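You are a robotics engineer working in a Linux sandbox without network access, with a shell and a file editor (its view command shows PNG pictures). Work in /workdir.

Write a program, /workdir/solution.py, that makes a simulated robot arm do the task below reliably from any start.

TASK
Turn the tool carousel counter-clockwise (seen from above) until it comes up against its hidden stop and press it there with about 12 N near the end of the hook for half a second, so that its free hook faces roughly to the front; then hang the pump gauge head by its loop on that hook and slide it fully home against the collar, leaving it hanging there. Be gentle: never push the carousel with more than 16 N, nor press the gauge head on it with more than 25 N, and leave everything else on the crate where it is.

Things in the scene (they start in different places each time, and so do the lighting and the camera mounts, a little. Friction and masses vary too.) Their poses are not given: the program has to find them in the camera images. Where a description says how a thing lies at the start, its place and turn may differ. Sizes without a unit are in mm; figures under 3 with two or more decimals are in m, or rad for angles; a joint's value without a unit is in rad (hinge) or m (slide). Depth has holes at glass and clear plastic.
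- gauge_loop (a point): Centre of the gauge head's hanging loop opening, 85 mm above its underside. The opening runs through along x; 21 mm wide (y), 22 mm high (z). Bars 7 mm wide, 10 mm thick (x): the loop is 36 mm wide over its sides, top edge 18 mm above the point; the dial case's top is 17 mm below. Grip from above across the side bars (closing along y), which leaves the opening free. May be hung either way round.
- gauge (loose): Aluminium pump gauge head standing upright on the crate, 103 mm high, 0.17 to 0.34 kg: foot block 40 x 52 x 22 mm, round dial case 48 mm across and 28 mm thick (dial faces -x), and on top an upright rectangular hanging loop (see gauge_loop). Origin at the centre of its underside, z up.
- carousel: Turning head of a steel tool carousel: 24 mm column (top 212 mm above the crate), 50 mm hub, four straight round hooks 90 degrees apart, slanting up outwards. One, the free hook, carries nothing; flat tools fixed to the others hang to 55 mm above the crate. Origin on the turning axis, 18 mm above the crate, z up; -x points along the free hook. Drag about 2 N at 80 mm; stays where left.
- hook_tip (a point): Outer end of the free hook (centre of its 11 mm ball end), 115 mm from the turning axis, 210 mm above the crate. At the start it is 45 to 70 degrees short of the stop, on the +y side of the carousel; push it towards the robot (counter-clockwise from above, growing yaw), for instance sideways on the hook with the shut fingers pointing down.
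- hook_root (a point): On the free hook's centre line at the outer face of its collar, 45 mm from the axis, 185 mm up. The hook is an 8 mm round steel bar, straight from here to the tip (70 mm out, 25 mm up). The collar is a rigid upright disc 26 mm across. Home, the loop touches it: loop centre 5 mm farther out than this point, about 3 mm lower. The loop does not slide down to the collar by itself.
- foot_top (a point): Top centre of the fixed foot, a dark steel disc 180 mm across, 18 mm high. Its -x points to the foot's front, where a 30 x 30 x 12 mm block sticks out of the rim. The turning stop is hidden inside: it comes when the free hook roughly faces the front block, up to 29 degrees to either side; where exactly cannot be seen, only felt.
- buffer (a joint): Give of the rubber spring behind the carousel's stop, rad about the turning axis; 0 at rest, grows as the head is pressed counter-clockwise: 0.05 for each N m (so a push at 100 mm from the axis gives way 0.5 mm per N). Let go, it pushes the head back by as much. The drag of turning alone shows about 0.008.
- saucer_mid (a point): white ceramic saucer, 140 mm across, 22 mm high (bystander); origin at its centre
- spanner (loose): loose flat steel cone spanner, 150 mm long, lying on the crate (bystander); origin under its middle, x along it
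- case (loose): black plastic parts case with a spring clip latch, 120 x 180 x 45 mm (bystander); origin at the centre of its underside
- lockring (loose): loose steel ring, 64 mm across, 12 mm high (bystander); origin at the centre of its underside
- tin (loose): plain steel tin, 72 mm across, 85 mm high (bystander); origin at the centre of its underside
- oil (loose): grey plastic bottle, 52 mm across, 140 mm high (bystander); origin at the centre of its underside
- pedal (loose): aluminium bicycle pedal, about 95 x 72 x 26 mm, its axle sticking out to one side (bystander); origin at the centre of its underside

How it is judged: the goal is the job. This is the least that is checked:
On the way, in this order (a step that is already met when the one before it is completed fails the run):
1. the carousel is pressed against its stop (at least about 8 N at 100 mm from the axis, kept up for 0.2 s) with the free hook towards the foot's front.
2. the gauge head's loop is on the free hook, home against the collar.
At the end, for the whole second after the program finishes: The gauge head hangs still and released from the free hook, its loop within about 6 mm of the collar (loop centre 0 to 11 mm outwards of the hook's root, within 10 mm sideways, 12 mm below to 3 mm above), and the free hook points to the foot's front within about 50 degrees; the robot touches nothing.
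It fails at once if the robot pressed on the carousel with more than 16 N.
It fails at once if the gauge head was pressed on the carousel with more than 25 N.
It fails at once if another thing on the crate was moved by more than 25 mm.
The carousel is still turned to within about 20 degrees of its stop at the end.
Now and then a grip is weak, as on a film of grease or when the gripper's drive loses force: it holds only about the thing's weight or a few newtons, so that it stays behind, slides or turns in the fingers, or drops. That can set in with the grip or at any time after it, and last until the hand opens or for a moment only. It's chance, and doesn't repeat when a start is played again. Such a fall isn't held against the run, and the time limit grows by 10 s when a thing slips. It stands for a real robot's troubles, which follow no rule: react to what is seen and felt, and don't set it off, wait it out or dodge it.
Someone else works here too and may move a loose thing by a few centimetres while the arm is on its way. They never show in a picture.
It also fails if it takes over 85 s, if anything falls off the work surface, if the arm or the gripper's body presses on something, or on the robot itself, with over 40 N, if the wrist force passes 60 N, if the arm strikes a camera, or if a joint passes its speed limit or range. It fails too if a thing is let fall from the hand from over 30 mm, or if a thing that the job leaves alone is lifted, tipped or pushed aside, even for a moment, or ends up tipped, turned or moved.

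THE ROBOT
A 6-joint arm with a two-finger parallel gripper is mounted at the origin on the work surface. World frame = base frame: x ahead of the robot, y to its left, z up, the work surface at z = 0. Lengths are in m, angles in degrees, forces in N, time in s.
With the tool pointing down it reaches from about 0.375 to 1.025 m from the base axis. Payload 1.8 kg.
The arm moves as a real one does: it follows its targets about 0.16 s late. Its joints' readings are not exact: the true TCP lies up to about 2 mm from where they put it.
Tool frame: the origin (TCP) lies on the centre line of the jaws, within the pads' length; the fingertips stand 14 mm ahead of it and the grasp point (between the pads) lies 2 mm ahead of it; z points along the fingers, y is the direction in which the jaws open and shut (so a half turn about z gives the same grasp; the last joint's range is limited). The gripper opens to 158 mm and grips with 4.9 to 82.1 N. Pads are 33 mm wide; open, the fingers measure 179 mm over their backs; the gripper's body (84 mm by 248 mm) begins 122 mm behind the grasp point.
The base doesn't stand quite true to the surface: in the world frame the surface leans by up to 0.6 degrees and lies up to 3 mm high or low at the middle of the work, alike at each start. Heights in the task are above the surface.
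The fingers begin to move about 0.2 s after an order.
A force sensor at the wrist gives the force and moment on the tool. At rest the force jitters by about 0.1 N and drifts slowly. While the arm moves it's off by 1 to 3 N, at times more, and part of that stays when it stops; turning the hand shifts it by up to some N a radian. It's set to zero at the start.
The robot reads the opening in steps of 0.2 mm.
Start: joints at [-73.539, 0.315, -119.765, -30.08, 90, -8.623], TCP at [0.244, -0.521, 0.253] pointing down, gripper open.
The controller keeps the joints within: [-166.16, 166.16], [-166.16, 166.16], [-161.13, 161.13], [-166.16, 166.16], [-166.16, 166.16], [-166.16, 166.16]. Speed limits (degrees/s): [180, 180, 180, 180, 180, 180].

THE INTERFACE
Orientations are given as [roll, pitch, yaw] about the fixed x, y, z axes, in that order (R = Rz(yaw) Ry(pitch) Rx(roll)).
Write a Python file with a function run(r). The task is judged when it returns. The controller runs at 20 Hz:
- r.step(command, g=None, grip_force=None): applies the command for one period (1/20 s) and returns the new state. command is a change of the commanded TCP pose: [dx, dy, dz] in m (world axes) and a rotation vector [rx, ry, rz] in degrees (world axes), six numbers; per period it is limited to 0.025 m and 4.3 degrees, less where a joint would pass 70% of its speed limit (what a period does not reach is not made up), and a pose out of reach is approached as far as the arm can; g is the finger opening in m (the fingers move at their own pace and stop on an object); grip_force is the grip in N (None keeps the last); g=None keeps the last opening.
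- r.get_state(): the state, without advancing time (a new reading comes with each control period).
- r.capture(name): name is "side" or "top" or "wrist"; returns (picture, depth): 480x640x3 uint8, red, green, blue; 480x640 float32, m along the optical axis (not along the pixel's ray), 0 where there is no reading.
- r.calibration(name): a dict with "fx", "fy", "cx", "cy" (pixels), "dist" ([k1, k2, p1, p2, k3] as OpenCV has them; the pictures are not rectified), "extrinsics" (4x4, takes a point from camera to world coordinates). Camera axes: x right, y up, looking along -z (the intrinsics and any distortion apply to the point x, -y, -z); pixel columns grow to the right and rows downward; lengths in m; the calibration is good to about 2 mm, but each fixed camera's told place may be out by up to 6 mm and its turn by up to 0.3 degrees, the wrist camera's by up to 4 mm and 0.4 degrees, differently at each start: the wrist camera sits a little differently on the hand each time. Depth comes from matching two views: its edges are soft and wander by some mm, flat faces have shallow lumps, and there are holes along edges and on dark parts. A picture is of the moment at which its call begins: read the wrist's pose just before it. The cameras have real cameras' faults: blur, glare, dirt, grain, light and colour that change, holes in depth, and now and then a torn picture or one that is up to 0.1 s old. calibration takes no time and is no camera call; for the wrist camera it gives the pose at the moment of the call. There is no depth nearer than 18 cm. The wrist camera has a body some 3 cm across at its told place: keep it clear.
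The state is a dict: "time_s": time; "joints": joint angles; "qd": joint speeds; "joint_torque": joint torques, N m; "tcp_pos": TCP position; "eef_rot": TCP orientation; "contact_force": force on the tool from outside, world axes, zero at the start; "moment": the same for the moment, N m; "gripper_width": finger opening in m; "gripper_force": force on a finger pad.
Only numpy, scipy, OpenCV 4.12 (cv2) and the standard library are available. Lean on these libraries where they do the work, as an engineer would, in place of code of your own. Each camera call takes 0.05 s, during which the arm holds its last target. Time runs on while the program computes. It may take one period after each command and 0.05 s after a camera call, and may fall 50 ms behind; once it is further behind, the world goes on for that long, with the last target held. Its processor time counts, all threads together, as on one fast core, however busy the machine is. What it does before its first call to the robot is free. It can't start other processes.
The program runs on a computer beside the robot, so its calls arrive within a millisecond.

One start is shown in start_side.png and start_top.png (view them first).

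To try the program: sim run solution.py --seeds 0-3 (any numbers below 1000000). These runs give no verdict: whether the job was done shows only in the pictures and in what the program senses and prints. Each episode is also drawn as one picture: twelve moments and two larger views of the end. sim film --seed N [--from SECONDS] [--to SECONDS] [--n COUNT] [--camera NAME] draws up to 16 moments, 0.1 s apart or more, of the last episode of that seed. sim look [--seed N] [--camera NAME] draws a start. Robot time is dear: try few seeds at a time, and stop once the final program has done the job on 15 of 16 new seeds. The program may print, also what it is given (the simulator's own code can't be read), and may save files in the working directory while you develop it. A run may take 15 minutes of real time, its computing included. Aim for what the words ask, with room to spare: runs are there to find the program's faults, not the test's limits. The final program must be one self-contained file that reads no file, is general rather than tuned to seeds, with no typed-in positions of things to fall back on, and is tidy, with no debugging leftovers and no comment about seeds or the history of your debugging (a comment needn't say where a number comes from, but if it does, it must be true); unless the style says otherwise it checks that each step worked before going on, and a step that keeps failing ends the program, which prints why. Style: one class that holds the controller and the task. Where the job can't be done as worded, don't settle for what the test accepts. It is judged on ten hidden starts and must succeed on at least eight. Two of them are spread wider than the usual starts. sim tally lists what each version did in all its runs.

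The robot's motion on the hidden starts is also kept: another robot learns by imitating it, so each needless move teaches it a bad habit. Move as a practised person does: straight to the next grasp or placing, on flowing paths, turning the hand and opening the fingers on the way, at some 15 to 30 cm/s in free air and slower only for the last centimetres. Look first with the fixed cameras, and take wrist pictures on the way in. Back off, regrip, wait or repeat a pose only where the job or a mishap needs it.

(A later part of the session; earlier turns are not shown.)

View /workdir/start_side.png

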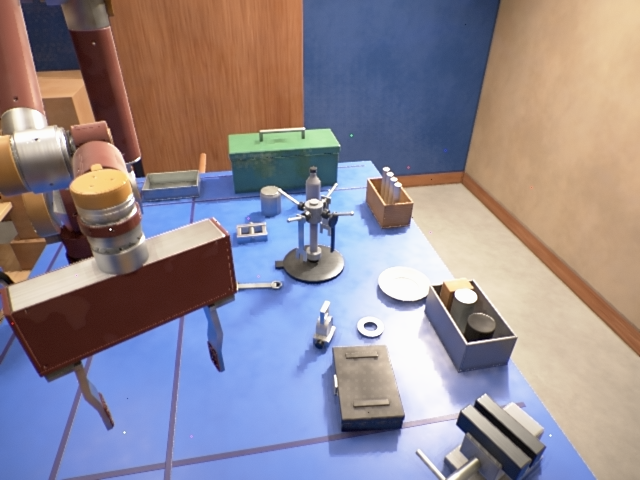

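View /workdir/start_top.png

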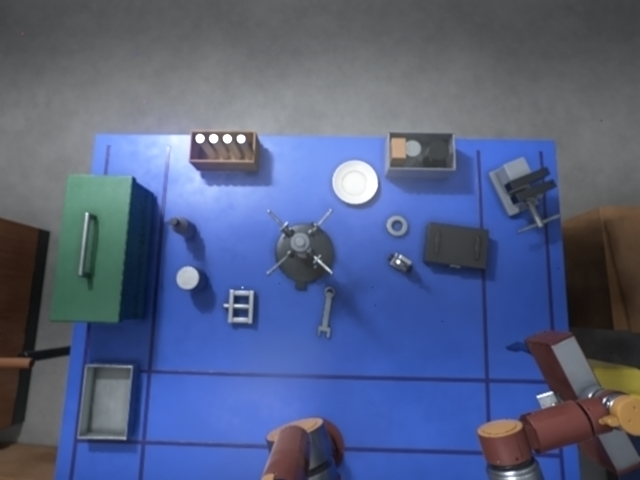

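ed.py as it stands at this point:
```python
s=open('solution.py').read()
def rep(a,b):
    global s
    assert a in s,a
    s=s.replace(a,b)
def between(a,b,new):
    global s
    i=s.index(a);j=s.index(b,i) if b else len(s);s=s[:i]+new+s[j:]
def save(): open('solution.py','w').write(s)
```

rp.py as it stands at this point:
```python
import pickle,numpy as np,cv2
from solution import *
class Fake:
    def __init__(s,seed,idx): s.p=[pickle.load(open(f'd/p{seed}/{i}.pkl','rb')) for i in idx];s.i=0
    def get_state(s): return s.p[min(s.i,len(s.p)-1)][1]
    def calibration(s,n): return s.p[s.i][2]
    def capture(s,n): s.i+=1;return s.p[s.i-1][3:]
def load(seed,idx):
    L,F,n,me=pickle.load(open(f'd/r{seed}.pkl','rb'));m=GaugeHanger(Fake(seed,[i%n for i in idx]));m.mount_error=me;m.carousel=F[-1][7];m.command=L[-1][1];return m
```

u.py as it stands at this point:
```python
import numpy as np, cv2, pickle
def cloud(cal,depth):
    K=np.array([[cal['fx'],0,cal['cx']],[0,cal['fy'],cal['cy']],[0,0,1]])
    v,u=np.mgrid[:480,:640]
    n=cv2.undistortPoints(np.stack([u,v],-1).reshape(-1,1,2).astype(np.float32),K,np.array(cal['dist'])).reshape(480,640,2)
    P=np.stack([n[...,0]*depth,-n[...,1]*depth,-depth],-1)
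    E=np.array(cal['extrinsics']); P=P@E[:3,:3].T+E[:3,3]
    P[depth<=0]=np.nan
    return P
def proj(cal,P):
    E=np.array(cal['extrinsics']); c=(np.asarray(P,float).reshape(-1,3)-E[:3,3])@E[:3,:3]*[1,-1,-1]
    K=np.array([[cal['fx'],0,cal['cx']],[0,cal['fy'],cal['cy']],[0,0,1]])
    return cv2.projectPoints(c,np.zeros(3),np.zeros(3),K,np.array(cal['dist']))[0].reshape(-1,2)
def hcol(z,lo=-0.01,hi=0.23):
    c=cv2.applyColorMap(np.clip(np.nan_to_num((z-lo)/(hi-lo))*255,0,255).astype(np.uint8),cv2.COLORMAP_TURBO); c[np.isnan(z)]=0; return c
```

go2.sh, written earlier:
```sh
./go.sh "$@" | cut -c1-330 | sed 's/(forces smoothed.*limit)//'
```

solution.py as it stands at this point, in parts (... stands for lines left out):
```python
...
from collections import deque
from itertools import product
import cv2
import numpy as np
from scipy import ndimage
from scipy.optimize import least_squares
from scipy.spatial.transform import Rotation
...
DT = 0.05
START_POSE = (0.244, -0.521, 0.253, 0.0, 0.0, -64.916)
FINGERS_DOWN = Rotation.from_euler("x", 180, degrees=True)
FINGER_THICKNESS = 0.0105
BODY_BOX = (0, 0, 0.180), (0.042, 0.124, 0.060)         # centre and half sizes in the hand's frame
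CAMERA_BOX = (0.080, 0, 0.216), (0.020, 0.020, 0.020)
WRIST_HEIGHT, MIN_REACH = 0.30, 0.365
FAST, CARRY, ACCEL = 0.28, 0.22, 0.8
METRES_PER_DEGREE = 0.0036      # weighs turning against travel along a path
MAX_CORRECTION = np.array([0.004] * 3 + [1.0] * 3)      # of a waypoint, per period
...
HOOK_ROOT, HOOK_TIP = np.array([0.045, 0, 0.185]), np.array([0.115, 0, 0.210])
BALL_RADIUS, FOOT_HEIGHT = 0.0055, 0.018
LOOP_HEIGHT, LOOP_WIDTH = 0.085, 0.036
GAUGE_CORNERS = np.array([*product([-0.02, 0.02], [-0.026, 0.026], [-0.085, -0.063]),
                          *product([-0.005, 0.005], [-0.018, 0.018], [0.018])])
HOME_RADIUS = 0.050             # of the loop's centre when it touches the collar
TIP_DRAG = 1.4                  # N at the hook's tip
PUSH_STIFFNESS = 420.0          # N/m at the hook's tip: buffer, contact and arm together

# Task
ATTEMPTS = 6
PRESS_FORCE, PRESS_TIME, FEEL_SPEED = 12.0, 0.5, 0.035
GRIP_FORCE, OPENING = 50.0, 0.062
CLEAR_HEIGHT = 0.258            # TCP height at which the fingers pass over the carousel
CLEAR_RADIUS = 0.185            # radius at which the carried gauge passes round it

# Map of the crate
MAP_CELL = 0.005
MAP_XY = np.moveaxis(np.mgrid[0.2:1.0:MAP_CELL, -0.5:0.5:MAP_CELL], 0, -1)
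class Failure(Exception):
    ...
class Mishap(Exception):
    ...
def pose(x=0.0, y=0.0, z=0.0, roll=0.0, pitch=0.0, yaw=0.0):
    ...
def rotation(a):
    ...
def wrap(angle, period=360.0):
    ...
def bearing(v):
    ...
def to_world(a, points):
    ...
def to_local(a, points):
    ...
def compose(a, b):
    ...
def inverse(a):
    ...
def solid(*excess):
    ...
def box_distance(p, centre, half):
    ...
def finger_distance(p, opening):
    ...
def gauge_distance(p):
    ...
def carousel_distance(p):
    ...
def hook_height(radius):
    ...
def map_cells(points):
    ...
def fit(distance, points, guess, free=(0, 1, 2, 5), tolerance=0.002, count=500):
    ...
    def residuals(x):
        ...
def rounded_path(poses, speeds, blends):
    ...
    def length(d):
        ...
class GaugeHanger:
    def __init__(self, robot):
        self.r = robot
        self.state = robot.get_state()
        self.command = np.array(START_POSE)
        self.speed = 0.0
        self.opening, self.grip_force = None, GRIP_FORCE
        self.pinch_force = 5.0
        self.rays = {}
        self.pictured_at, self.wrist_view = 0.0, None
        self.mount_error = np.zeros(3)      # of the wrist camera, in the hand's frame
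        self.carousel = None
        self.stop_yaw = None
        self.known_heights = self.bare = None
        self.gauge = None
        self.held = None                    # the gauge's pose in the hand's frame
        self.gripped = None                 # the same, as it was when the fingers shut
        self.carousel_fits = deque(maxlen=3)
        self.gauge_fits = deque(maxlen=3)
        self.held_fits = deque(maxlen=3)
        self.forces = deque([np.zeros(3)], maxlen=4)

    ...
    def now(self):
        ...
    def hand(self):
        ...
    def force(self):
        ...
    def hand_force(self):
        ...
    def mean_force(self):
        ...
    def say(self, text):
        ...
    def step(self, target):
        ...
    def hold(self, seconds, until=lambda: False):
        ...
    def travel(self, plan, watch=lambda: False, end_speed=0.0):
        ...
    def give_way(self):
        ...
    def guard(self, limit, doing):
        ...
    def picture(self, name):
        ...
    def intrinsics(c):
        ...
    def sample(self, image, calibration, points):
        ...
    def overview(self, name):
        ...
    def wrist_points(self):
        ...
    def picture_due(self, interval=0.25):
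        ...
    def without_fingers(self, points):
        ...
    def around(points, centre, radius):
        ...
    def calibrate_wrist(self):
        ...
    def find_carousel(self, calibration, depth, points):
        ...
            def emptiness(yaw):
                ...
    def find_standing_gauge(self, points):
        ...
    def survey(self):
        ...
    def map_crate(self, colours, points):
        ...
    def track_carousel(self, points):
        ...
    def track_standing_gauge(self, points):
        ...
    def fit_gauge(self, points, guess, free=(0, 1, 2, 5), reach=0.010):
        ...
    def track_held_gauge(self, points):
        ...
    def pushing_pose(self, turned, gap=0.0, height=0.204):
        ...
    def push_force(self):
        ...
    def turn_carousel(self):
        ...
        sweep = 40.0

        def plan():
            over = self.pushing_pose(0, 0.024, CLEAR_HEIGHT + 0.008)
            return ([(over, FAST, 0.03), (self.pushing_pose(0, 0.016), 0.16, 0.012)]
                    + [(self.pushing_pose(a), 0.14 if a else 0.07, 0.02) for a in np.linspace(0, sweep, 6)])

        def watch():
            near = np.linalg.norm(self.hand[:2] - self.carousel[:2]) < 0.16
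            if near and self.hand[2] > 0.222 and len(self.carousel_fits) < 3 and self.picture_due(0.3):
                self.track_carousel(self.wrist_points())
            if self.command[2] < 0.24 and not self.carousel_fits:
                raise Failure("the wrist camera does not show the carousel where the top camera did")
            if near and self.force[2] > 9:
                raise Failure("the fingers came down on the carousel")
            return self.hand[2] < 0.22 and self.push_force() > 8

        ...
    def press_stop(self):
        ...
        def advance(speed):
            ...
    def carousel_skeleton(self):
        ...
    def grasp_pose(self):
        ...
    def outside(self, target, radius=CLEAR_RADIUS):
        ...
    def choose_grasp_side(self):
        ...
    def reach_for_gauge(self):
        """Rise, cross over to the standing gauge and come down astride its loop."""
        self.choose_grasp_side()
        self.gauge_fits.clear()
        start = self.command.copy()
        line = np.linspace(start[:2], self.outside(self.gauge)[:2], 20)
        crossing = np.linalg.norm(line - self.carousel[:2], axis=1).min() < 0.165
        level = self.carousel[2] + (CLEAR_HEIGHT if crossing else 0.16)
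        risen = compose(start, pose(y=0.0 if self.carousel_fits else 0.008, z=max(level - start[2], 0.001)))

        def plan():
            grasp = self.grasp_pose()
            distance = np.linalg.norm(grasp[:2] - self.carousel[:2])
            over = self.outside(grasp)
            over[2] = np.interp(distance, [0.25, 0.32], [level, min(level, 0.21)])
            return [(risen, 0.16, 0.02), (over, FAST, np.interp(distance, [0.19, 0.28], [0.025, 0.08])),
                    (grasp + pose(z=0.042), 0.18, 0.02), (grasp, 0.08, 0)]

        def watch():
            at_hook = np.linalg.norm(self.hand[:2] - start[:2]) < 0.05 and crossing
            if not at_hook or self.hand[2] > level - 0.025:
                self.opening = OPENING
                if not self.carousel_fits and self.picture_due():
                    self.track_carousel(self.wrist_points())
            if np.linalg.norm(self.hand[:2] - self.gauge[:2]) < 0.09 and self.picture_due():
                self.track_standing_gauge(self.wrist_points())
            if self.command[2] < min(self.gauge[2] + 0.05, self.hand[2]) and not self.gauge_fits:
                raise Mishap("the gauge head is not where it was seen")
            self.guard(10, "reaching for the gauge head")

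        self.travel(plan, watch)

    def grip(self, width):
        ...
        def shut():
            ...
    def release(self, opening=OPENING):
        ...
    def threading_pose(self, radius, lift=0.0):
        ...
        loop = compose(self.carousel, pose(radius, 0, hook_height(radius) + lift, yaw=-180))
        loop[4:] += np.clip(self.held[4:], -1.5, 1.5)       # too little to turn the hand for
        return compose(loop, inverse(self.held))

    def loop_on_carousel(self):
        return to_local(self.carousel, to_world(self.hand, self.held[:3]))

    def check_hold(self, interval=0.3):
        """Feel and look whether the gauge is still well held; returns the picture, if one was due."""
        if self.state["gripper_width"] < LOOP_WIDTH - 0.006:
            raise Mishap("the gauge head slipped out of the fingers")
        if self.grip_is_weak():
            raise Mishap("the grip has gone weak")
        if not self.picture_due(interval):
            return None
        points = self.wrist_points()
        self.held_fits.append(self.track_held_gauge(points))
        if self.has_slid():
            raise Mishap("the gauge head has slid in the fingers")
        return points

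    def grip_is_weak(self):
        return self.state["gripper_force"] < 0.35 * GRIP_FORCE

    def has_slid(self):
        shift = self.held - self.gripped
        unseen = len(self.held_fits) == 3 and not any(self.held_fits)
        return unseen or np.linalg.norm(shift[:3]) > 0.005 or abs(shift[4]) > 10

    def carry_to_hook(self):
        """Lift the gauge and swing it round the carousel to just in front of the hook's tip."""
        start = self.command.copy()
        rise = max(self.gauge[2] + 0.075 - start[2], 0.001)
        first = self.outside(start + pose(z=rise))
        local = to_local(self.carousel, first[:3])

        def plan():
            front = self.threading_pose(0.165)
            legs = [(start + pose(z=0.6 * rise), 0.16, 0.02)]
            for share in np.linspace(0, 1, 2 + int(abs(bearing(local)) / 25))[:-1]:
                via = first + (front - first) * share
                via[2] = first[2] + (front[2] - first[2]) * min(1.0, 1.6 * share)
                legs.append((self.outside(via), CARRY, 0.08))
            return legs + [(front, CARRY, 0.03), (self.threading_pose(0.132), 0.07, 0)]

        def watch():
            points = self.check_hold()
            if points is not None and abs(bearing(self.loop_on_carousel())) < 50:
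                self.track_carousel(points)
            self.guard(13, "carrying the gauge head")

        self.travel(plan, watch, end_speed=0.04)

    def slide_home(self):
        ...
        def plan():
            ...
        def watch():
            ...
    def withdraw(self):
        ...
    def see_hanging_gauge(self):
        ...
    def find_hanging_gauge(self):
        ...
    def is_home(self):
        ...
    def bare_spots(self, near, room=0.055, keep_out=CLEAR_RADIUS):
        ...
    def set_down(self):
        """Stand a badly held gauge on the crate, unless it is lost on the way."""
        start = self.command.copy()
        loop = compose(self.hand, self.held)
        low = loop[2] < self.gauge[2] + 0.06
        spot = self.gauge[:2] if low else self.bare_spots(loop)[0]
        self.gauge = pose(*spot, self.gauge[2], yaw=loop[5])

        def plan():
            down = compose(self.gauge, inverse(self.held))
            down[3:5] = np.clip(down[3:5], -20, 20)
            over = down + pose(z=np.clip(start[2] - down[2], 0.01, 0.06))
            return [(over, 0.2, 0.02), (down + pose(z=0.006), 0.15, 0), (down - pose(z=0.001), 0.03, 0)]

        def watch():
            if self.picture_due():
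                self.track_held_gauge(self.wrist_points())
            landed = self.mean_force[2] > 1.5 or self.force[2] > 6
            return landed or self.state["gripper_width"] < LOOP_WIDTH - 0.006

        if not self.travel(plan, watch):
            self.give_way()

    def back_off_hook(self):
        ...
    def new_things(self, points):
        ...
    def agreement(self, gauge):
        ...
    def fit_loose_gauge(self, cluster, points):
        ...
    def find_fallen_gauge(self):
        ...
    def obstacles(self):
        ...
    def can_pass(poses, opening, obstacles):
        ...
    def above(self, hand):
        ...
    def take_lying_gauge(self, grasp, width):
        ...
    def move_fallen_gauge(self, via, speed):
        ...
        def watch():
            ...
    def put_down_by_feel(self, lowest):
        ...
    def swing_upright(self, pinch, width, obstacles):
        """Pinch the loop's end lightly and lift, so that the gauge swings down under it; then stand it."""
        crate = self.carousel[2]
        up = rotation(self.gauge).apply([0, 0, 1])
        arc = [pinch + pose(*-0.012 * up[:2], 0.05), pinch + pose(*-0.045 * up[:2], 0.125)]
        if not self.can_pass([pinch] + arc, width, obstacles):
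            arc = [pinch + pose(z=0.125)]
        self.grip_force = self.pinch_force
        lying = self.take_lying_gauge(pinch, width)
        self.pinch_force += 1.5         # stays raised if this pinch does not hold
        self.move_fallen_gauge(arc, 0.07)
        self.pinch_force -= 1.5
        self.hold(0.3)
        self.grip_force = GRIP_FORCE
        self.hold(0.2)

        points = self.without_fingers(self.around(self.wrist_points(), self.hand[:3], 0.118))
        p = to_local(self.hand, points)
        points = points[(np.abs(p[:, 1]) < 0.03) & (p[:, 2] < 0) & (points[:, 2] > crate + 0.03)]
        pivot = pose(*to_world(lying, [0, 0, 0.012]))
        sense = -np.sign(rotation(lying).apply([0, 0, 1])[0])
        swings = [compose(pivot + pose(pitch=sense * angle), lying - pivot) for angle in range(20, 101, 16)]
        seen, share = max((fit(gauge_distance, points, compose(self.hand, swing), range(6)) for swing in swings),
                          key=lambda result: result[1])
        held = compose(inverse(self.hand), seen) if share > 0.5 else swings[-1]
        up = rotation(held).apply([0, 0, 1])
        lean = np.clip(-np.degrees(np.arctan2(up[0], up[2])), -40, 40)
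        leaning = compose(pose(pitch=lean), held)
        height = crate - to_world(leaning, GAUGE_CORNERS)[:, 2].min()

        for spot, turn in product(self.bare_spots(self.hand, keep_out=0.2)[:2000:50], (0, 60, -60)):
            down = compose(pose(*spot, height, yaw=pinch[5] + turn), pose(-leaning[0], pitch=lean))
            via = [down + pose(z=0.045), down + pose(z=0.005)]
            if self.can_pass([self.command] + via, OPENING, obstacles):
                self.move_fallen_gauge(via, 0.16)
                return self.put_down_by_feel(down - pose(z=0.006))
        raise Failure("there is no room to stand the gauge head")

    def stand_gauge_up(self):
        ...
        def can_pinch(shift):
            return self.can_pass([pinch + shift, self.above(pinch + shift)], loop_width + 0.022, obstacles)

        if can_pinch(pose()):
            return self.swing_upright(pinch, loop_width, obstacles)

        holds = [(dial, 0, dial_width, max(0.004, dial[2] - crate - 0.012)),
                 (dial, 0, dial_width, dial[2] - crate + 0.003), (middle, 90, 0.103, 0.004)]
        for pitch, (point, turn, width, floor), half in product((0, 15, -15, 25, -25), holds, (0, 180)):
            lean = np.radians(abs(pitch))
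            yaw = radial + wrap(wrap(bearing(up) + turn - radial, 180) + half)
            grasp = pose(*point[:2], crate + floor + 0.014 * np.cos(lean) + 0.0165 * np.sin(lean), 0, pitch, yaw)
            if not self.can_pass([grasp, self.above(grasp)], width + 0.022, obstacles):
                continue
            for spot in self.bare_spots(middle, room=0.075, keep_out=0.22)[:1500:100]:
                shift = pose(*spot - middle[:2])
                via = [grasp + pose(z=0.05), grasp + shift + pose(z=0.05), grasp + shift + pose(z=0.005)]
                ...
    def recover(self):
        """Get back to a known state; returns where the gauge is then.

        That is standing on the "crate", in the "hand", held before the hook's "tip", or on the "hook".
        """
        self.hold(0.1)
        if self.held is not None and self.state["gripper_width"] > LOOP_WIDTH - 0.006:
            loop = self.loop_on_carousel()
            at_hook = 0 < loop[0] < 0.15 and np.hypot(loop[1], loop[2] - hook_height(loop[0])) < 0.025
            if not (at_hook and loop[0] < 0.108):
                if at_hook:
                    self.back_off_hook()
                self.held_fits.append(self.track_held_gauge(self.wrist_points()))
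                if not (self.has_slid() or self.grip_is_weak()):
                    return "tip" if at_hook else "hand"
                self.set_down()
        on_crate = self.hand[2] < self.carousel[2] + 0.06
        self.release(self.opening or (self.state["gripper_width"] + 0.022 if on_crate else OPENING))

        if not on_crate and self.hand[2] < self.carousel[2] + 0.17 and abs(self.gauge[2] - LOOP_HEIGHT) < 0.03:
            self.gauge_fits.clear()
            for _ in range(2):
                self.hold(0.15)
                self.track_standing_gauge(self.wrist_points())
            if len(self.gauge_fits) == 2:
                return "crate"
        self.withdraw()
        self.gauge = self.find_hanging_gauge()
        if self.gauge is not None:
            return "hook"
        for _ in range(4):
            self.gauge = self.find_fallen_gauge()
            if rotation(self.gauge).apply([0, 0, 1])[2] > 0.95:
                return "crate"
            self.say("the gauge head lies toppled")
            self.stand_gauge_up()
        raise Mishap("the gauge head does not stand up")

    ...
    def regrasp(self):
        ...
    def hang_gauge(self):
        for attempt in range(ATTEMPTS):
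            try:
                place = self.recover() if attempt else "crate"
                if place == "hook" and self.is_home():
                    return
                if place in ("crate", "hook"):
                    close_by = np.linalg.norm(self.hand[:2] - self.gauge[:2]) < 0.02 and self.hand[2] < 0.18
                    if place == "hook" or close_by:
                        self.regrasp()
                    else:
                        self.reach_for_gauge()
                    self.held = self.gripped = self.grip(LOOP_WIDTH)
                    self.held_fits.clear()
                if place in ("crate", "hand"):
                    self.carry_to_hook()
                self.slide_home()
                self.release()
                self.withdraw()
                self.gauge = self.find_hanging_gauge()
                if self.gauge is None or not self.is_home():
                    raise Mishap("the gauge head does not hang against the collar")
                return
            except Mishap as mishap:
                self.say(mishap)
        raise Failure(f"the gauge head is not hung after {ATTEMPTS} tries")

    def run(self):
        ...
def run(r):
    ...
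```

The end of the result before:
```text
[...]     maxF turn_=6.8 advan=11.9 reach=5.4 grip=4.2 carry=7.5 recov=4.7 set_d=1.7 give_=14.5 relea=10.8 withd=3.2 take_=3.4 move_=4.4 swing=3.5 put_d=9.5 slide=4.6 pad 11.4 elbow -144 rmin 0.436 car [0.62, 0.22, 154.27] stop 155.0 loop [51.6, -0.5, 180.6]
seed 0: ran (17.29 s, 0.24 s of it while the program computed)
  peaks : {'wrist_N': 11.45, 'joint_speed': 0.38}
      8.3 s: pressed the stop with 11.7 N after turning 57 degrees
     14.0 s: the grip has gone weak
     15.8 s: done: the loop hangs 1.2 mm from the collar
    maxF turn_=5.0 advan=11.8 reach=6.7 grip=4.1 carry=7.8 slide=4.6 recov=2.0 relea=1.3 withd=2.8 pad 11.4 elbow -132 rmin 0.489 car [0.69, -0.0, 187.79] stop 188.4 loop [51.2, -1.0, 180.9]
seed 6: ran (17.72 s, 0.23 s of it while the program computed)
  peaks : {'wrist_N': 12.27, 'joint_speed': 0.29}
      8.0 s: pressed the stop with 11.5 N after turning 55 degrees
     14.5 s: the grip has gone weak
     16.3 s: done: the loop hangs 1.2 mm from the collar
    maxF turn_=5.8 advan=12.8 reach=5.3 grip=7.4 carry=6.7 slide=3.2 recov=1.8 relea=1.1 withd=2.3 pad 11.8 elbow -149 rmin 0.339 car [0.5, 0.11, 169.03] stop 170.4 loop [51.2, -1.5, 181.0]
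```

```bash
cd /workdir; python3 - <<'E'
from ed import *
rep("arc = [pinch + pose(*-0.012 * up[:2], 0.05), pinch + pose(*-0.045 * up[:2], 0.125)]","""arc = [pinch + pose(*-back * up[:2], rise)      # about the foot's edge, so that it does not drag
               for back, rise in ((0.010, 0.025), (0.032, 0.052), (0.07, 0.085), (0.075, 0.115))]""")
rep("pose(z=0.125)]","pose(z=0.115)]")
save()
E
sim film --seed 0 --from 13.8 --to 15.3 --n 8 --camera wrist
cat > inj_hook.py <<'E'
_s=GaugeHanger.slide_home;T0=[]
def _s2(s):
    if T0: return _s(s)
    T0.append(1);s.travel(lambda:[(s.threading_pose(.113),.04,.005),(s.threading_pose(.085,-.0055),.03,0)]);s.hold(.5);raise Mishap('test: left half way')
GaugeHanger.slide_home=_s2
E
INJ=inj_hook.py bash go2.sh 6; INJ=inj_drop.py bash go2.sh 1 8; cp $(ls -t pics/part*_0.png | head -1) d/f.png
```

View /workdir/d/f.png

```text
picture: /workdir/pics/part_5_0.png
seed 6: ran (18.46 s, 0.06 s of it while the program computed)
  peaks : {'wrist_N': 12.56, 'joint_speed': 0.29}
      8.1 s: pressed the stop with 11.5 N after turning 55 degrees
     15.1 s: test: left half way
     17.1 s: done: the loop hangs 1.5 mm from the collar
    maxF turn_=5.8 advan=13.1 reach=6.2 grip=7.2 carry=8.5 _s2=3.3 recov=1.3 relea=1.2 withd=2.8 pad 11.9 elbow -149 rmin 0.339 car [0.5, 0.11, 169.07] stop 170.5 loop [51.5, -0.3, 181.1]
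seed 1: ran (41.28 s, 1.63 s of it while the program computed)
  peaks : {'wrist_N': 42.88, 'joint_speed': 0.49}
      8.6 s: pressed the stop with 11.2 N after turning 57 degrees
     13.2 s: the grip has gone weak
     14.9 s: the gauge head lies toppled
     22.8 s: the gauge head lies toppled
     39.8 s: done: the loop hangs 1.2 mm from the collar
    maxF turn_=5.9 advan=13.5 reach=5.9 grip=3.3 carry=6.8 recov=6.5 set_d=1.8 give_=45.1 relea=13.7 withd=3.5 take_=4.8 move_=5.9 put_d=21.4 swing=2.9 slide=3.8 pad 11.6 elbow -154 rmin 0.387 car [0.69, 0.17, 180.24] stop 180.5 loop [51.2, -0.8, 180.9]
seed 8: ran (43.36 s, 1.76 s of it while the program computed)
  peaks : {'wrist_N': 13.04, 'joint_speed': 0.49}; upsets: ['gauge was moved 16 mm at 10.8 s']
      8.9 s: pressed the stop with 11.5 N after turning 66 degrees
     12.1 s: the grip has gone weak
     15.6 s: the grip has gone weak
     17.3 s: the gauge head lies toppled
     24.1 s: the gauge head lies toppled
     41.8 s: done: the loop hangs 1.5 mm from the collar
    maxF turn_=5.3 advan=12.8 reach=6.0 grip=4.0 carry=7.6 recov=4.2 set_d=2.5 relea=10.5 regra=1.7 give_=12.7 withd=4.3 take_=3.7 move_=5.7 put_d=5.8 swing=3.1 slide=4.4 pad 11.8 elbow -157 rmin 0.382 car [0.56, 0.12, 176.06] stop 175.9 loop [51.5, -0.4, 180.9]
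```

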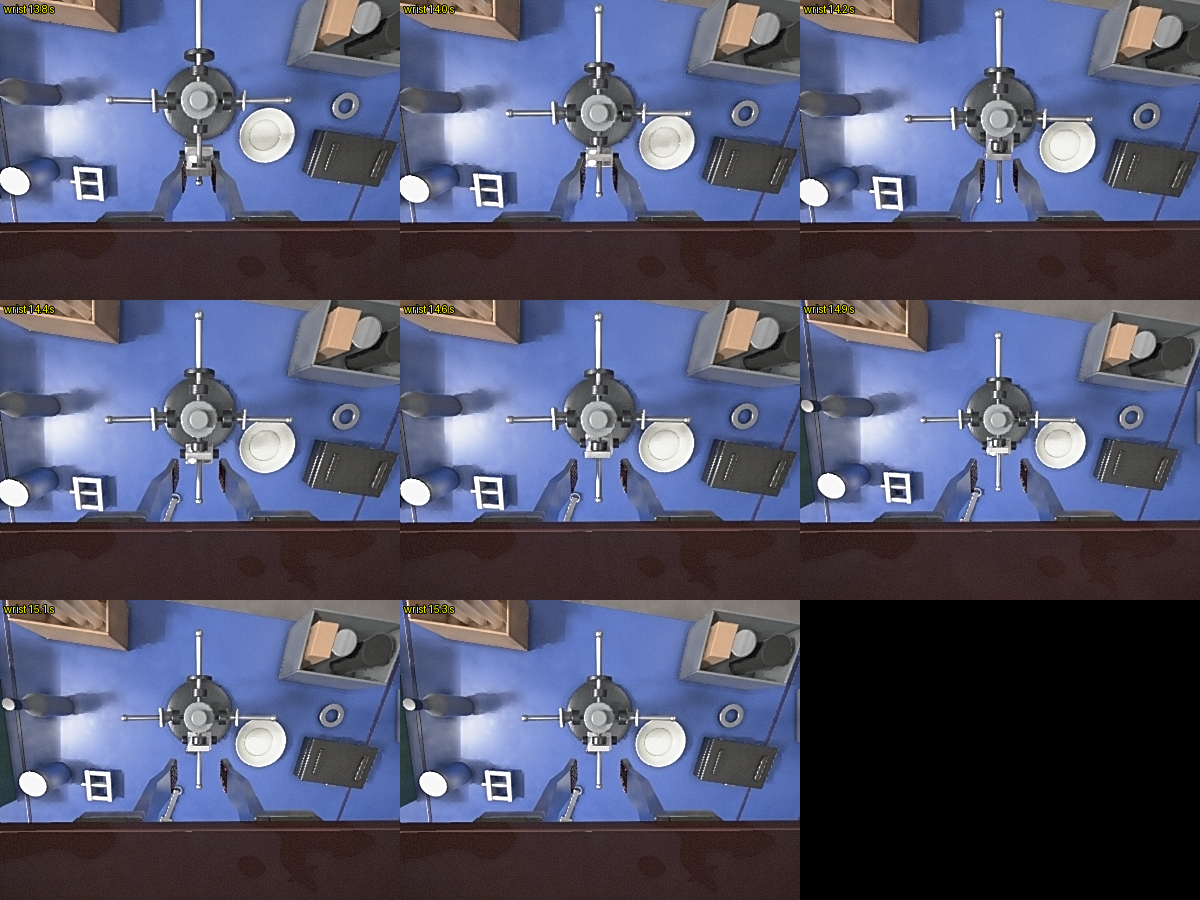

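```bash
cd /workdir; python3 - <<'E'
from ed import *
rep("down + pose(z=0.005)]","down + pose(z=0.012)]");rep("grasp + shift + pose(z=0.005)]","grasp + shift + pose(z=0.014)]")
between("        line = np.linspace(start[:2]","        def watch():\n            at_hook",'''        line = np.linspace(start[:2], self.outside(self.gauge)[:2], 20)
        over_hooks = np.flatnonzero(np.linalg.norm(line - self.carousel[:2], axis=1) < 0.17)
        crossing = len(over_hooks) > 0
        last = over_hooks[-1] if crossing else 0
        level = self.carousel[2] + (CLEAR_HEIGHT if crossing else 0.16)
        # The hand starts down only as far as still clears the last hook that it crosses.
        sink = min(0.05, 0.010 * len(line) / (last + 1)) if crossing else 0.0
        corner = np.clip(np.linalg.norm(line[-1] - line[last]), 0.025, 0.08)
        aside = 0.0 if self.carousel_fits else 0.008        # off the hook that was just pressed
        risen = compose(start, pose(y=aside, z=max(level - start[2], 0.001)))

        def plan():
            grasp = self.grasp_pose()
            over = self.outside(grasp)
            over[2] = level - sink
            return [(risen, 0.16, 0.02), (over, FAST, corner), (grasp + pose(z=0.042), 0.18, 0.02), (grasp, 0.08, 0)]

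''')
rep("""        low = loop[2] < self.gauge[2] + 0.06
        spot = self.gauge[:2] if low else self.bare_spots(loop)[0]
        self.gauge = pose(*spot, self.gauge[2], yaw=loop[5])
""","""        height = self.carousel[2] + LOOP_HEIGHT
        spot = loop[:2] if loop[2] < height + 0.04 else self.bare_spots(loop)[0]
        self.gauge = pose(*spot, height, yaw=loop[5])
""")
rep("""            over = down + pose(z=np.clip(start[2] - down[2], 0.01, 0.06))
            return [(over, 0.2, 0.02), (down + pose(z=0.006), 0.15, 0), (down - pose(z=0.001), 0.03, 0)]
""","""            over, close = (down + pose(z=np.clip(start[2] - down[2], 0, most)) for most in (0.06, 0.012))
            return [(over, 0.2, 0.02), (close, 0.15, 0), (down, 0.025, 0)]
""")
rep("on_crate = self.hand","low = self.hand");rep("if on_crate else","if low else");rep("if not on_crate and","if not low and")
rep("def check_hold(self, interval=0.3)","def check_hold(self)");rep("if not self.picture_due(interval):","if not self.picture_due(0.3):")
rep("        self.pinch_force = 5.0\n","        self.pinch_force = PINCH_FORCE\n");rep("GRIP_FORCE, OPENING = 50.0, 0.062","GRIP_FORCE, PINCH_FORCE, OPENING = 50.0, 5.0, 0.062")
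save()
E
cat > inj_hook.py <<'E'
_h=GaugeHanger.is_home;T0=[]
def _h2(s):
    T0.append(1);return len(T0)>2 and _h(s)
GaugeHanger.is_home=_h2
E
cat > inj_weak.py <<'E'
T0=[]
def INJECT(m,ph,g,f):
    if not T0 and (ph=='carry_to_hook' and m.hand[2]>.19 if SEED%2 else ph=='slide_home' and m.loop_on_carousel()[0]<.13): T0.append(1)
    if T0 and g>.01: T0.append(1)
    return g,(4.9 if len(T0)==1 else f)
E
INJ=inj_hook.py bash go2.sh 13; INJ=inj_weak.py bash go2.sh 14 15; awk 'length>120' solution.py; sed -n '/def recover/,$p' solution.py
```

```text
seed 13: ran (25.62 s, 0.17 s of it while the program computed)
  peaks : {'wrist_N': 11.59, 'joint_speed': 0.27}; upsets: ['gauge was moved 32 mm at 1.3 s']
      8.6 s: pressed the stop with 11.8 N after turning 47 degrees
     19.0 s: the gauge head does not hang against the collar
     24.1 s: done: the loop hangs 1.0 mm from the collar
    maxF turn_=5.6 advan=11.9 reach=6.4 grip=3.3 carry=7.2 slide=3.8 relea=4.2 withd=4.0 recov=0.5 regra=3.9 pad 11.5 elbow -135 rmin 0.482 car [0.69, 0.13, 148.92] stop 147.8 loop [51.0, 0.5, 180.7]
seed 14: ran (23.75 s, 0.1 s of it while the program computed)
  peaks : {'wrist_N': 11.97, 'joint_speed': 0.4}
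      8.3 s: pressed the stop with 11.3 N after turning 60 degrees
     13.8 s: the grip has gone weak
     22.3 s: done: the loop hangs 0.7 mm from the collar
    maxF turn_=5.6 advan=12.6 reach=4.7 grip=2.0 carry=6.2 slide=3.4 recov=2.5 back_=3.7 set_d=5.2 relea=4.5 regra=0.4 withd=5.0 pad 11.9 elbow -140 rmin 0.453 car [0.68, 0.11, 196.6] stop 198.5 loop [50.7, 0.1, 181.1]
seed 15: ran (21.89 s, 0.14 s of it while the program computed)
  peaks : {'wrist_N': 11.91, 'joint_speed': 0.27}
      8.3 s: pressed the stop with 11.3 N after turning 52 degrees
     12.7 s: the grip has gone weak
     20.4 s: done: the loop hangs 1.5 mm from the collar
    maxF turn_=6.3 advan=12.0 reach=6.8 grip=4.5 carry=6.2 recov=9.0 set_d=5.5 relea=3.3 regra=0.8 slide=3.4 withd=3.6 pad 11.9 elbow -142 rmin 0.449 car [0.63, 0.16, 157.65] stop 158.3 loop [51.5, -0.5, 181.4]
    def recover(self):
        """Get back to a known state; returns where the gauge is then.

        That is standing on the "crate", in the "hand", held before the hook's "tip", or on the "hook".
        """
        self.hold(0.1)
        if self.held is not None and self.state["gripper_width"] > LOOP_WIDTH - 0.006:
            loop = self.loop_on_carousel()
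            at_hook = 0 < loop[0] < 0.15 and np.hypot(loop[1], loop[2] - hook_height(loop[0])) < 0.025
            if not (at_hook and loop[0] < 0.108):
                if at_hook:
                    self.back_off_hook()
                self.held_fits.append(self.track_held_gauge(self.wrist_points()))
                if not (self.has_slid() or self.grip_is_weak()):
                    return "tip" if at_hook else "hand"
                self.set_down()
        low = self.hand[2] < self.carousel[2] + 0.06
        self.release(self.opening or (self.state["gripper_width"] + 0.022 if low else OPENING))

        if not low and self.hand[2] < self.carousel[2] + 0.17 and abs(self.gauge[2] - LOOP_HEIGHT) < 0.03:
            self.gauge_fits.clear()
            for _ in range(2):
                self.hold(0.15)
                self.track_standing_gauge(self.wrist_points())
            if len(self.gauge_fits) == 2:
                return "crate"
        self.withdraw()
        self.gauge = self.find_hanging_gauge()
        if self.gauge is not None:
            return "hook"
        for _ in range(4):
            self.gauge = self.find_fallen_gauge()
            if rotation(self.gauge).apply([0, 0, 1])[2] > 0.95:
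                return "crate"
            self.say("the gauge head lies toppled")
            self.stand_gauge_up()
        raise Mishap("the gauge head does not stand up")

    # ---------------------------------------------------------------- the job

    def regrasp(self):
        """Come down astride the loop from close by."""
        grasp = self.grasp_pose()
        over = grasp + pose(z=max(0.001, min(self.command[2] - grasp[2], 0.05)))
        self.travel(lambda: [(over, 0.15, 0.01), (grasp, 0.08, 0)],
                    lambda: self.guard(9, "reaching for the loop"))

    def hang_gauge(self):
        for attempt in range(ATTEMPTS):
            try:
                place = self.recover() if attempt else "crate"
                if place == "hook" and self.is_home():
                    return
                if place in ("crate", "hook"):
                    close_by = np.linalg.norm(self.hand[:2] - self.gauge[:2]) < 0.02 and self.hand[2] < 0.18
                    if place == "hook" or close_by:
                        self.regrasp()
                    else:
                        self.reach_for_gauge()
                    self.held = self.gripped = self.grip(LOOP_WIDTH)
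                    self.held_fits.clear()
                if place in ("crate", "hand"):
                    self.carry_to_hook()
                self.slide_home()
                self.release()
                self.withdraw()
                self.gauge = self.find_hanging_gauge()
                if self.gauge is None or not self.is_home():
                    raise Mishap("the gauge head does not hang against the collar")
                return
            except Mishap as mishap:
                self.say(mishap)
        raise Failure(f"the gauge head is not hung after {ATTEMPTS} tries")

    def run(self):
        try:
            self.calibrate_wrist()
            self.survey()
            self.turn_carousel()
            self.press_stop()
            self.hang_gauge()
            if self.stop_yaw - self.carousel[5] > 15:
                raise Failure("the gauge head hangs, but the carousel has turned back from its stop")
            gap = to_local(self.carousel, self.gauge[:3])[0] - HOME_RADIUS
            self.say(f"done: the loop hangs {max(gap, 0) * 1000:.1f} mm from the collar")
        except Failure as reason:
            self.say(f"stopped: {reason}")


def run(r):
    GaugeHanger(r).run()
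```

```bash
cd /workdir; python3 - <<'E'
from ed import *
rep('''        if self.grip_is_weak():
            raise Mishap("the grip has gone weak")
''','')
rep('''            points = self.check_hold()
''','''            points = self.check_hold()
            if self.grip_is_weak():
                raise Mishap("the grip has gone weak")
''')
save()
E
sim run solution.py --seeds 100-115 | grep -v 'printed:' | sed 's/(forces smoothed.*limit)//'
```

```text
seed 100: ran (17.28 s, 0.08 s of it while the program computed)
  peaks : {'wrist_N': 12.16, 'joint_speed': 0.35}
      8.0 s: pressed the stop with 11.5 N after turning 53 degrees
     15.9 s: done: the loop hangs 1.0 mm from the collar
seed 101: ran (21.27 s, 0.07 s of it while the program computed)
  peaks : {'wrist_N': 11.68, 'joint_speed': 0.58}
      7.7 s: pressed the stop with 11.3 N after turning 47 degrees
     12.4 s: the gauge head has slid in the fingers
     19.9 s: done: the loop hangs 1.5 mm from the collar
seed 102: ran (19.91 s, 0.06 s of it while the program computed)
  peaks : {'wrist_N': 11.9, 'joint_speed': 0.39}; upsets: ['gauge was moved 26 mm at 1.2 s']
      8.0 s: pressed the stop with 11.4 N after turning 47 degrees
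     18.6 s: done: the loop hangs 1.0 mm from the collar
seed 103: ran (17.17 s, 0.07 s of it while the program computed)
  peaks : {'wrist_N': 11.39, 'joint_speed': 0.57}; upsets: ['gauge was moved 18 mm at 1.6 s']
      7.8 s: pressed the stop with 11.4 N after turning 55 degrees
     15.8 s: done: the loop hangs 1.8 mm from the collar
seed 104: ran (19.72 s, 0.07 s of it while the program computed)
  peaks : {'wrist_N': 12.38, 'joint_speed': 0.25}
      8.4 s: pressed the stop with 11.5 N after turning 55 degrees
     18.4 s: done: the loop hangs 1.5 mm from the collar
seed 105: ran (19.65 s)
  peaks : {'wrist_N': 12.02, 'joint_speed': 0.46}; upsets: ['gauge was moved 29 mm at 10.4 s']
      8.4 s: pressed the stop with 11.4 N after turning 56 degrees
     18.3 s: done: the loop hangs 0.9 mm from the collar
seed 106: ran (18.07 s, 0.07 s of it while the program computed)
  peaks : {'wrist_N': 13.2, 'joint_speed': 0.62}
      8.6 s: pressed the stop with 11.7 N after turning 63 degrees
     16.7 s: done: the loop hangs 0.5 mm from the collar
seed 107: ran (19.13 s, 0.08 s of it while the program computed)
  peaks : {'wrist_N': 11.87, 'joint_speed': 0.27}
      9.0 s: pressed the stop with 11.5 N after turning 66 degrees
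     17.8 s: done: the loop hangs 1.2 mm from the collar
seed 108: ran (17.85 s)
  peaks : {'wrist_N': 11.54, 'joint_speed': 0.27}; upsets: ['gauge was moved 27 mm at 9.1 s']
      8.0 s: pressed the stop with 11.4 N after turning 60 degrees
     16.5 s: done: the loop hangs 1.3 mm from the collar
seed 109: ran (17.26 s, 0.06 s of it while the program computed)
  peaks : {'wrist_N': 11.83, 'joint_speed': 0.3}
      8.3 s: pressed the stop with 11.3 N after turning 57 degrees
     15.9 s: done: the loop hangs 1.0 mm from the collar
seed 110: ran (18.96 s, 0.06 s of it while the program computed)
  peaks : {'wrist_N': 11.81, 'joint_speed': 0.28}
      8.8 s: pressed the stop with 11.6 N after turning 67 degrees
     17.6 s: done: the loop hangs 0.7 mm from the collar
seed 111: ran (18.57 s, 0.07 s of it while the program computed)
  peaks : {'wrist_N': 11.55, 'joint_speed': 0.4}
      8.2 s: pressed the stop with 11.1 N after turning 66 degrees
     17.2 s: done: the loop hangs 0.9 mm from the collar
seed 112: ran (21.15 s, 0.05 s of it while the program computed)
  peaks : {'wrist_N': 11.4, 'joint_speed': 0.29}
      9.1 s: pressed the stop with 11.6 N after turning 63 degrees
     19.8 s: done: the loop hangs 0.8 mm from the collar
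seed 113: ran (18.86 s, 0.06 s of it while the program computed)
  peaks : {'wrist_N': 12.39, 'joint_speed': 0.36}
      8.8 s: pressed the stop with 11.6 N after turning 65 degrees
     17.5 s: done: the loop hangs 0.7 mm from the collar
seed 114: ran (23.41 s, 0.06 s of it while the program computed)
  peaks : {'wrist_N': 11.9, 'joint_speed': 0.27}
      7.7 s: pressed the stop with 11.4 N after turning 49 degrees
     13.8 s: the gauge head has slid in the fingers
     22.1 s: done: the loop hangs 1.6 mm from the collar
seed 115: ran (23.26 s, 0.06 s of it while the program computed)
  peaks : {'wrist_N': 11.97, 'joint_speed': 0.37}
      9.1 s: pressed the stop with 11.5 N after turning 65 degrees
     12.6 s: the grip has gone weak
     21.9 s: done: the loop hangs 0.4 mm from the collar
seed 100 drawn, picture: /workdir/pics/film_79_100.png
seed 101 drawn, picture: /workdir/pics/film_79_101.png
seed 102 drawn, picture: /workdir/pics/film_79_102.png
seed 103 drawn, picture: /workdir/pics/film_79_103.png
seed 104 drawn, picture: /workdir/pics/film_79_104.png
seed 105 drawn, picture: /workdir/pics/film_79_105.png
seed 106 drawn, picture: /workdir/pics/film_79_106.png
seed 107 drawn, picture: /workdir/pics/film_79_107.png
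seed 108 drawn, picture: /workdir/pics/film_79_108.png
seed 109 drawn, picture: /workdir/pics/film_79_109.png
seed 110 drawn, picture: /workdir/pics/film_79_110.png
seed 111 drawn, picture: /workdir/pics/film_79_111.png
seed 112 drawn, picture: /workdir/pics/film_79_112.png
seed 113 drawn, picture: /workdir/pics/film_79_113.png
seed 114 drawn, picture: /workdir/pics/film_79_114.png
seed 115 drawn, picture: /workdir/pics/film_79_115.png
16 run
```

```bash
cd /workdir; python3 - <<'E'
import cv2,numpy as np
T=[]
for s in range(100,116):
    im=cv2.imread(f'pics/film_79_{s}.png');a=im[55:205,110:270];b=im[505:655,1010:1170]
    T.append(np.hstack([cv2.resize(im[830:980,240:360],(200,250)),cv2.resize(cv2.addWeighted(a,.5,b,.5,0),(267,250))]))
cv2.imwrite('d/f.png',np.vstack([np.hstack(T[i:i+4]) for i in range(0,16,4)]))
E
grep -n -i 'seed\|print(\|open(\|pickle' solution.py; wc -l solution.py; python3 - <<'E'
import re
s=open('/workdir/solution.py').read()
print([n for n in set(re.findall(r'def (\w+)',s)+re.findall(r'\b[A-Z_]{4,}\b',s)) if len(re.findall(r'\b'+n+r'\b',s))<2])
E
sim tally | tail -4
```

View /workdir/d/f.png

```text
232:        print(f"{self.now:5.1f} s: {text}")
1087 solution.py
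['__init__']
version 53, d/dev13.py: 1 runs, on seeds 13; peak wrist force 12 N, highest fall 0 mm, largest shift of a thing to be left alone 0 mm
version 54, d/dev14.py: 1 runs, on seeds 14; peak wrist force 12 N, highest fall 0 mm, largest shift of a thing to be left alone 0 mm
version 55, d/dev15.py: 1 runs, on seeds 15; peak wrist force 12 N, highest fall 0 mm, largest shift of a thing to be left alone 0 mm
version 56, solution.py as it stands: 16 runs, on seeds 100-115; peak wrist force 13 N, highest fall 0 mm, largest shift of a thing to be left alone 0 mm
```

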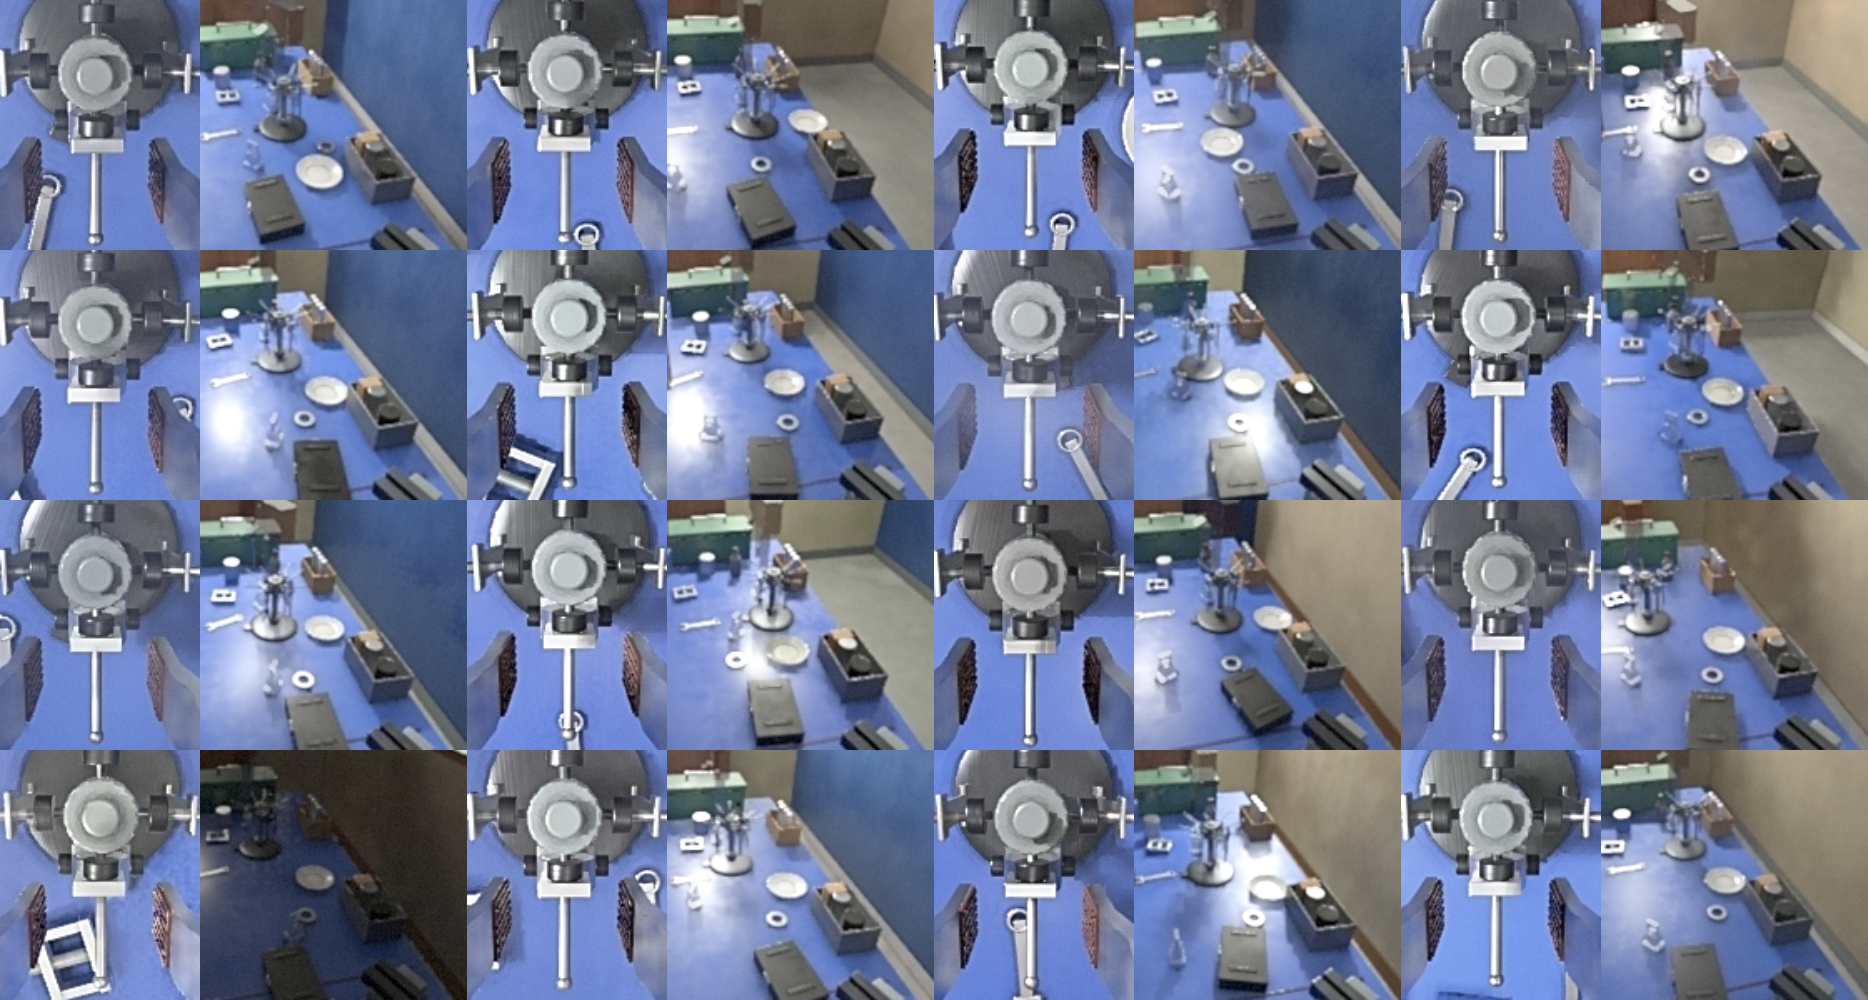

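```bash
cd /workdir; sim tally | sed 's/largest shift of a thing to be left alone/shift/; s/peak wrist force//' | tail -36 | cut -c1-190; grep -o '^    def [a-z_]*\|^def [a-z_]*' solution.py | sort | uniq -d
```

```text
versions 1-44: 52 runs
version 45, d/dev9.py: 1 runs, on seeds 9;  12 N, highest fall 74 mm, shift 80 mm
version 46, d/dev4.py: 1 runs, on seeds 4;  13 N, highest fall 67 mm, shift 0 mm
version 47, d/dev12.py: 1 runs, on seeds 12;  14 N, highest fall 68 mm, shift 14 mm
version 48, d/dev0.py: 1 runs, on seeds 0;  11 N, highest fall 1 mm, shift 0 mm
version 49, d/dev6.py: 1 runs, on seeds 6;  12 N, highest fall 2 mm, shift 0 mm
version 50, d/dev6.py: 1 runs, on seeds 6;  13 N, highest fall 0 mm, shift 0 mm
version 51, d/dev1.py: 1 runs, on seeds 1;  43 N, highest fall 85 mm, shift 0 mm
version 52, d/dev8.py: 1 runs, on seeds 8;  13 N, highest fall 64 mm, shift 32 mm
version 53, d/dev13.py: 1 runs, on seeds 13;  12 N, highest fall 0 mm, shift 0 mm
version 54, d/dev14.py: 1 runs, on seeds 14;  12 N, highest fall 0 mm, shift 0 mm
version 55, d/dev15.py: 1 runs, on seeds 15;  12 N, highest fall 0 mm, shift 0 mm
version 56, solution.py as it stands: 16 runs, on seeds 100-115;  13 N, highest fall 0 mm, shift 0 mm
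```

```bash
cd /workdir; python3 - <<'E'
from rp import *
from u import proj
G=np.moveaxis(np.mgrid[.7:.25:-.00125,.4:-.2:-.00125],0,-1);P=np.dstack([G,np.full(G.shape[:2],.005)]);rows=[]
for seed in (9,8,12):
    L,F,n,me=pickle.load(open(f'd/r{seed}.pkl','rb'));ps=[pickle.load(open(f'd/p{seed}/{i}.pkl','rb')) for i in range(n)]
    t=min(f[0] for f in F if 'loose' in f[1]);t2=[s['time_s'] for ph,c,s in L if ph=='carry_to_hook'][-1]-1.3
    near=lambda t:min((p for p in ps if p[0]=='wrist'),key=lambda p:abs(p[1]['time_s']-t));r=[]
    for p in (ps[1],near(t),near(t2)):
        uv=proj(p[2],P).reshape(*G.shape).astype(np.float32);im=cv2.remap(p[3][...,::-1].copy(),uv,None,1);im[::40]//=2;im[:,::40]//=2;r.append(im)
    rows.append(np.hstack(r))
cv2.imwrite('d/f.png',np.vstack(rows))
E
```

View /workdir/d/f.png

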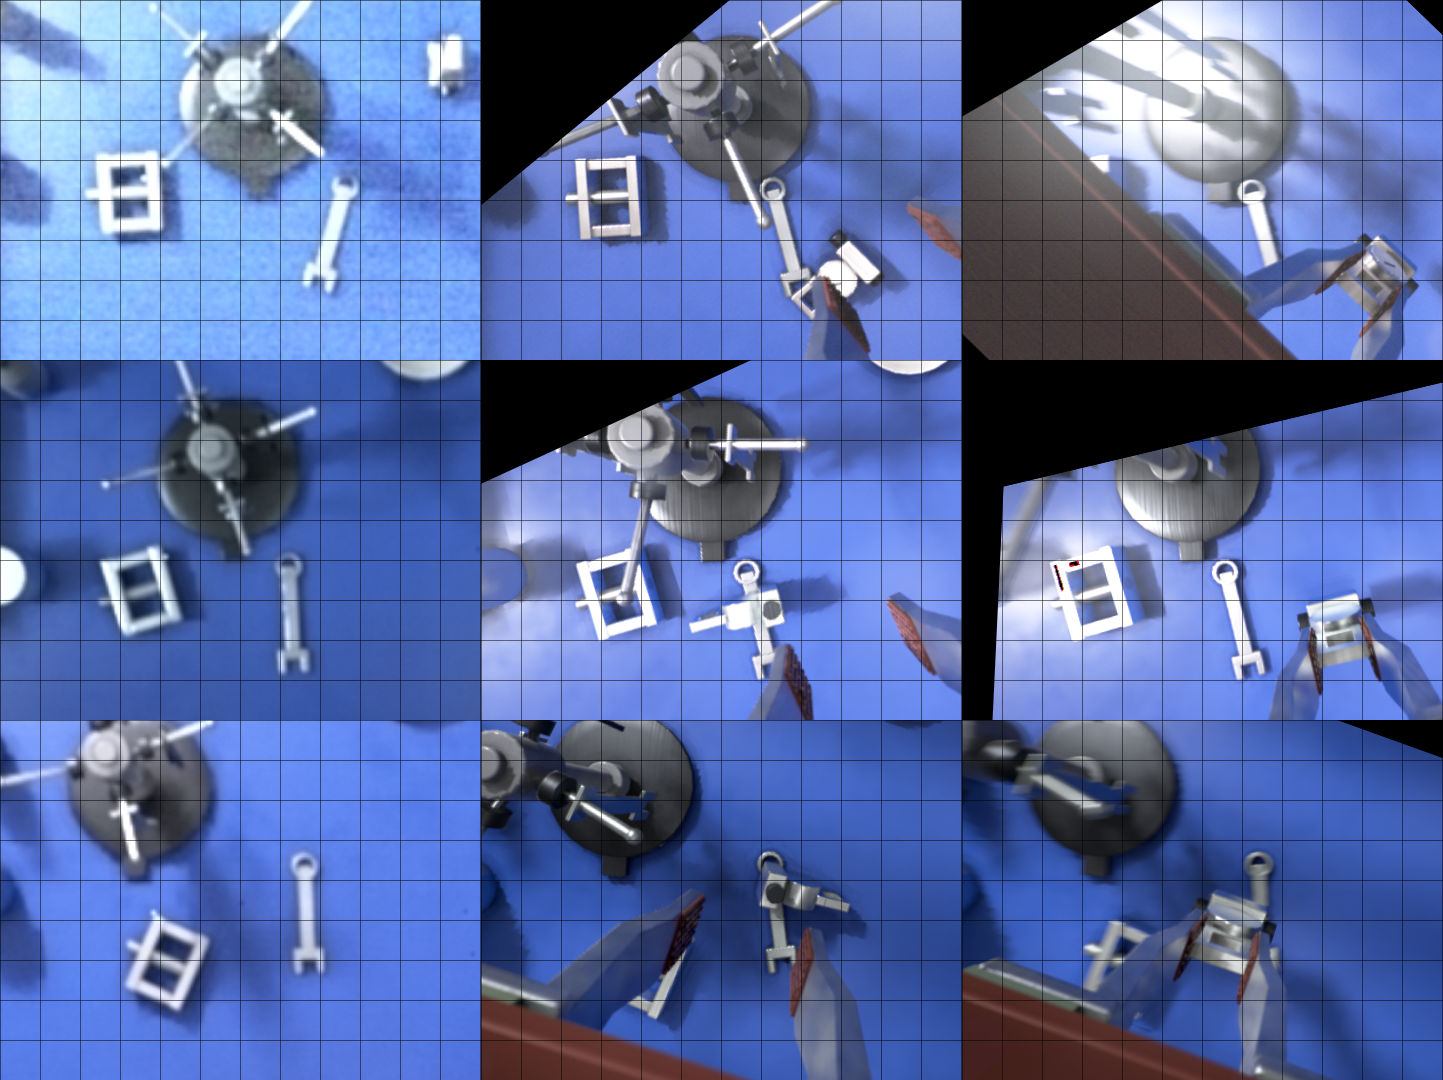

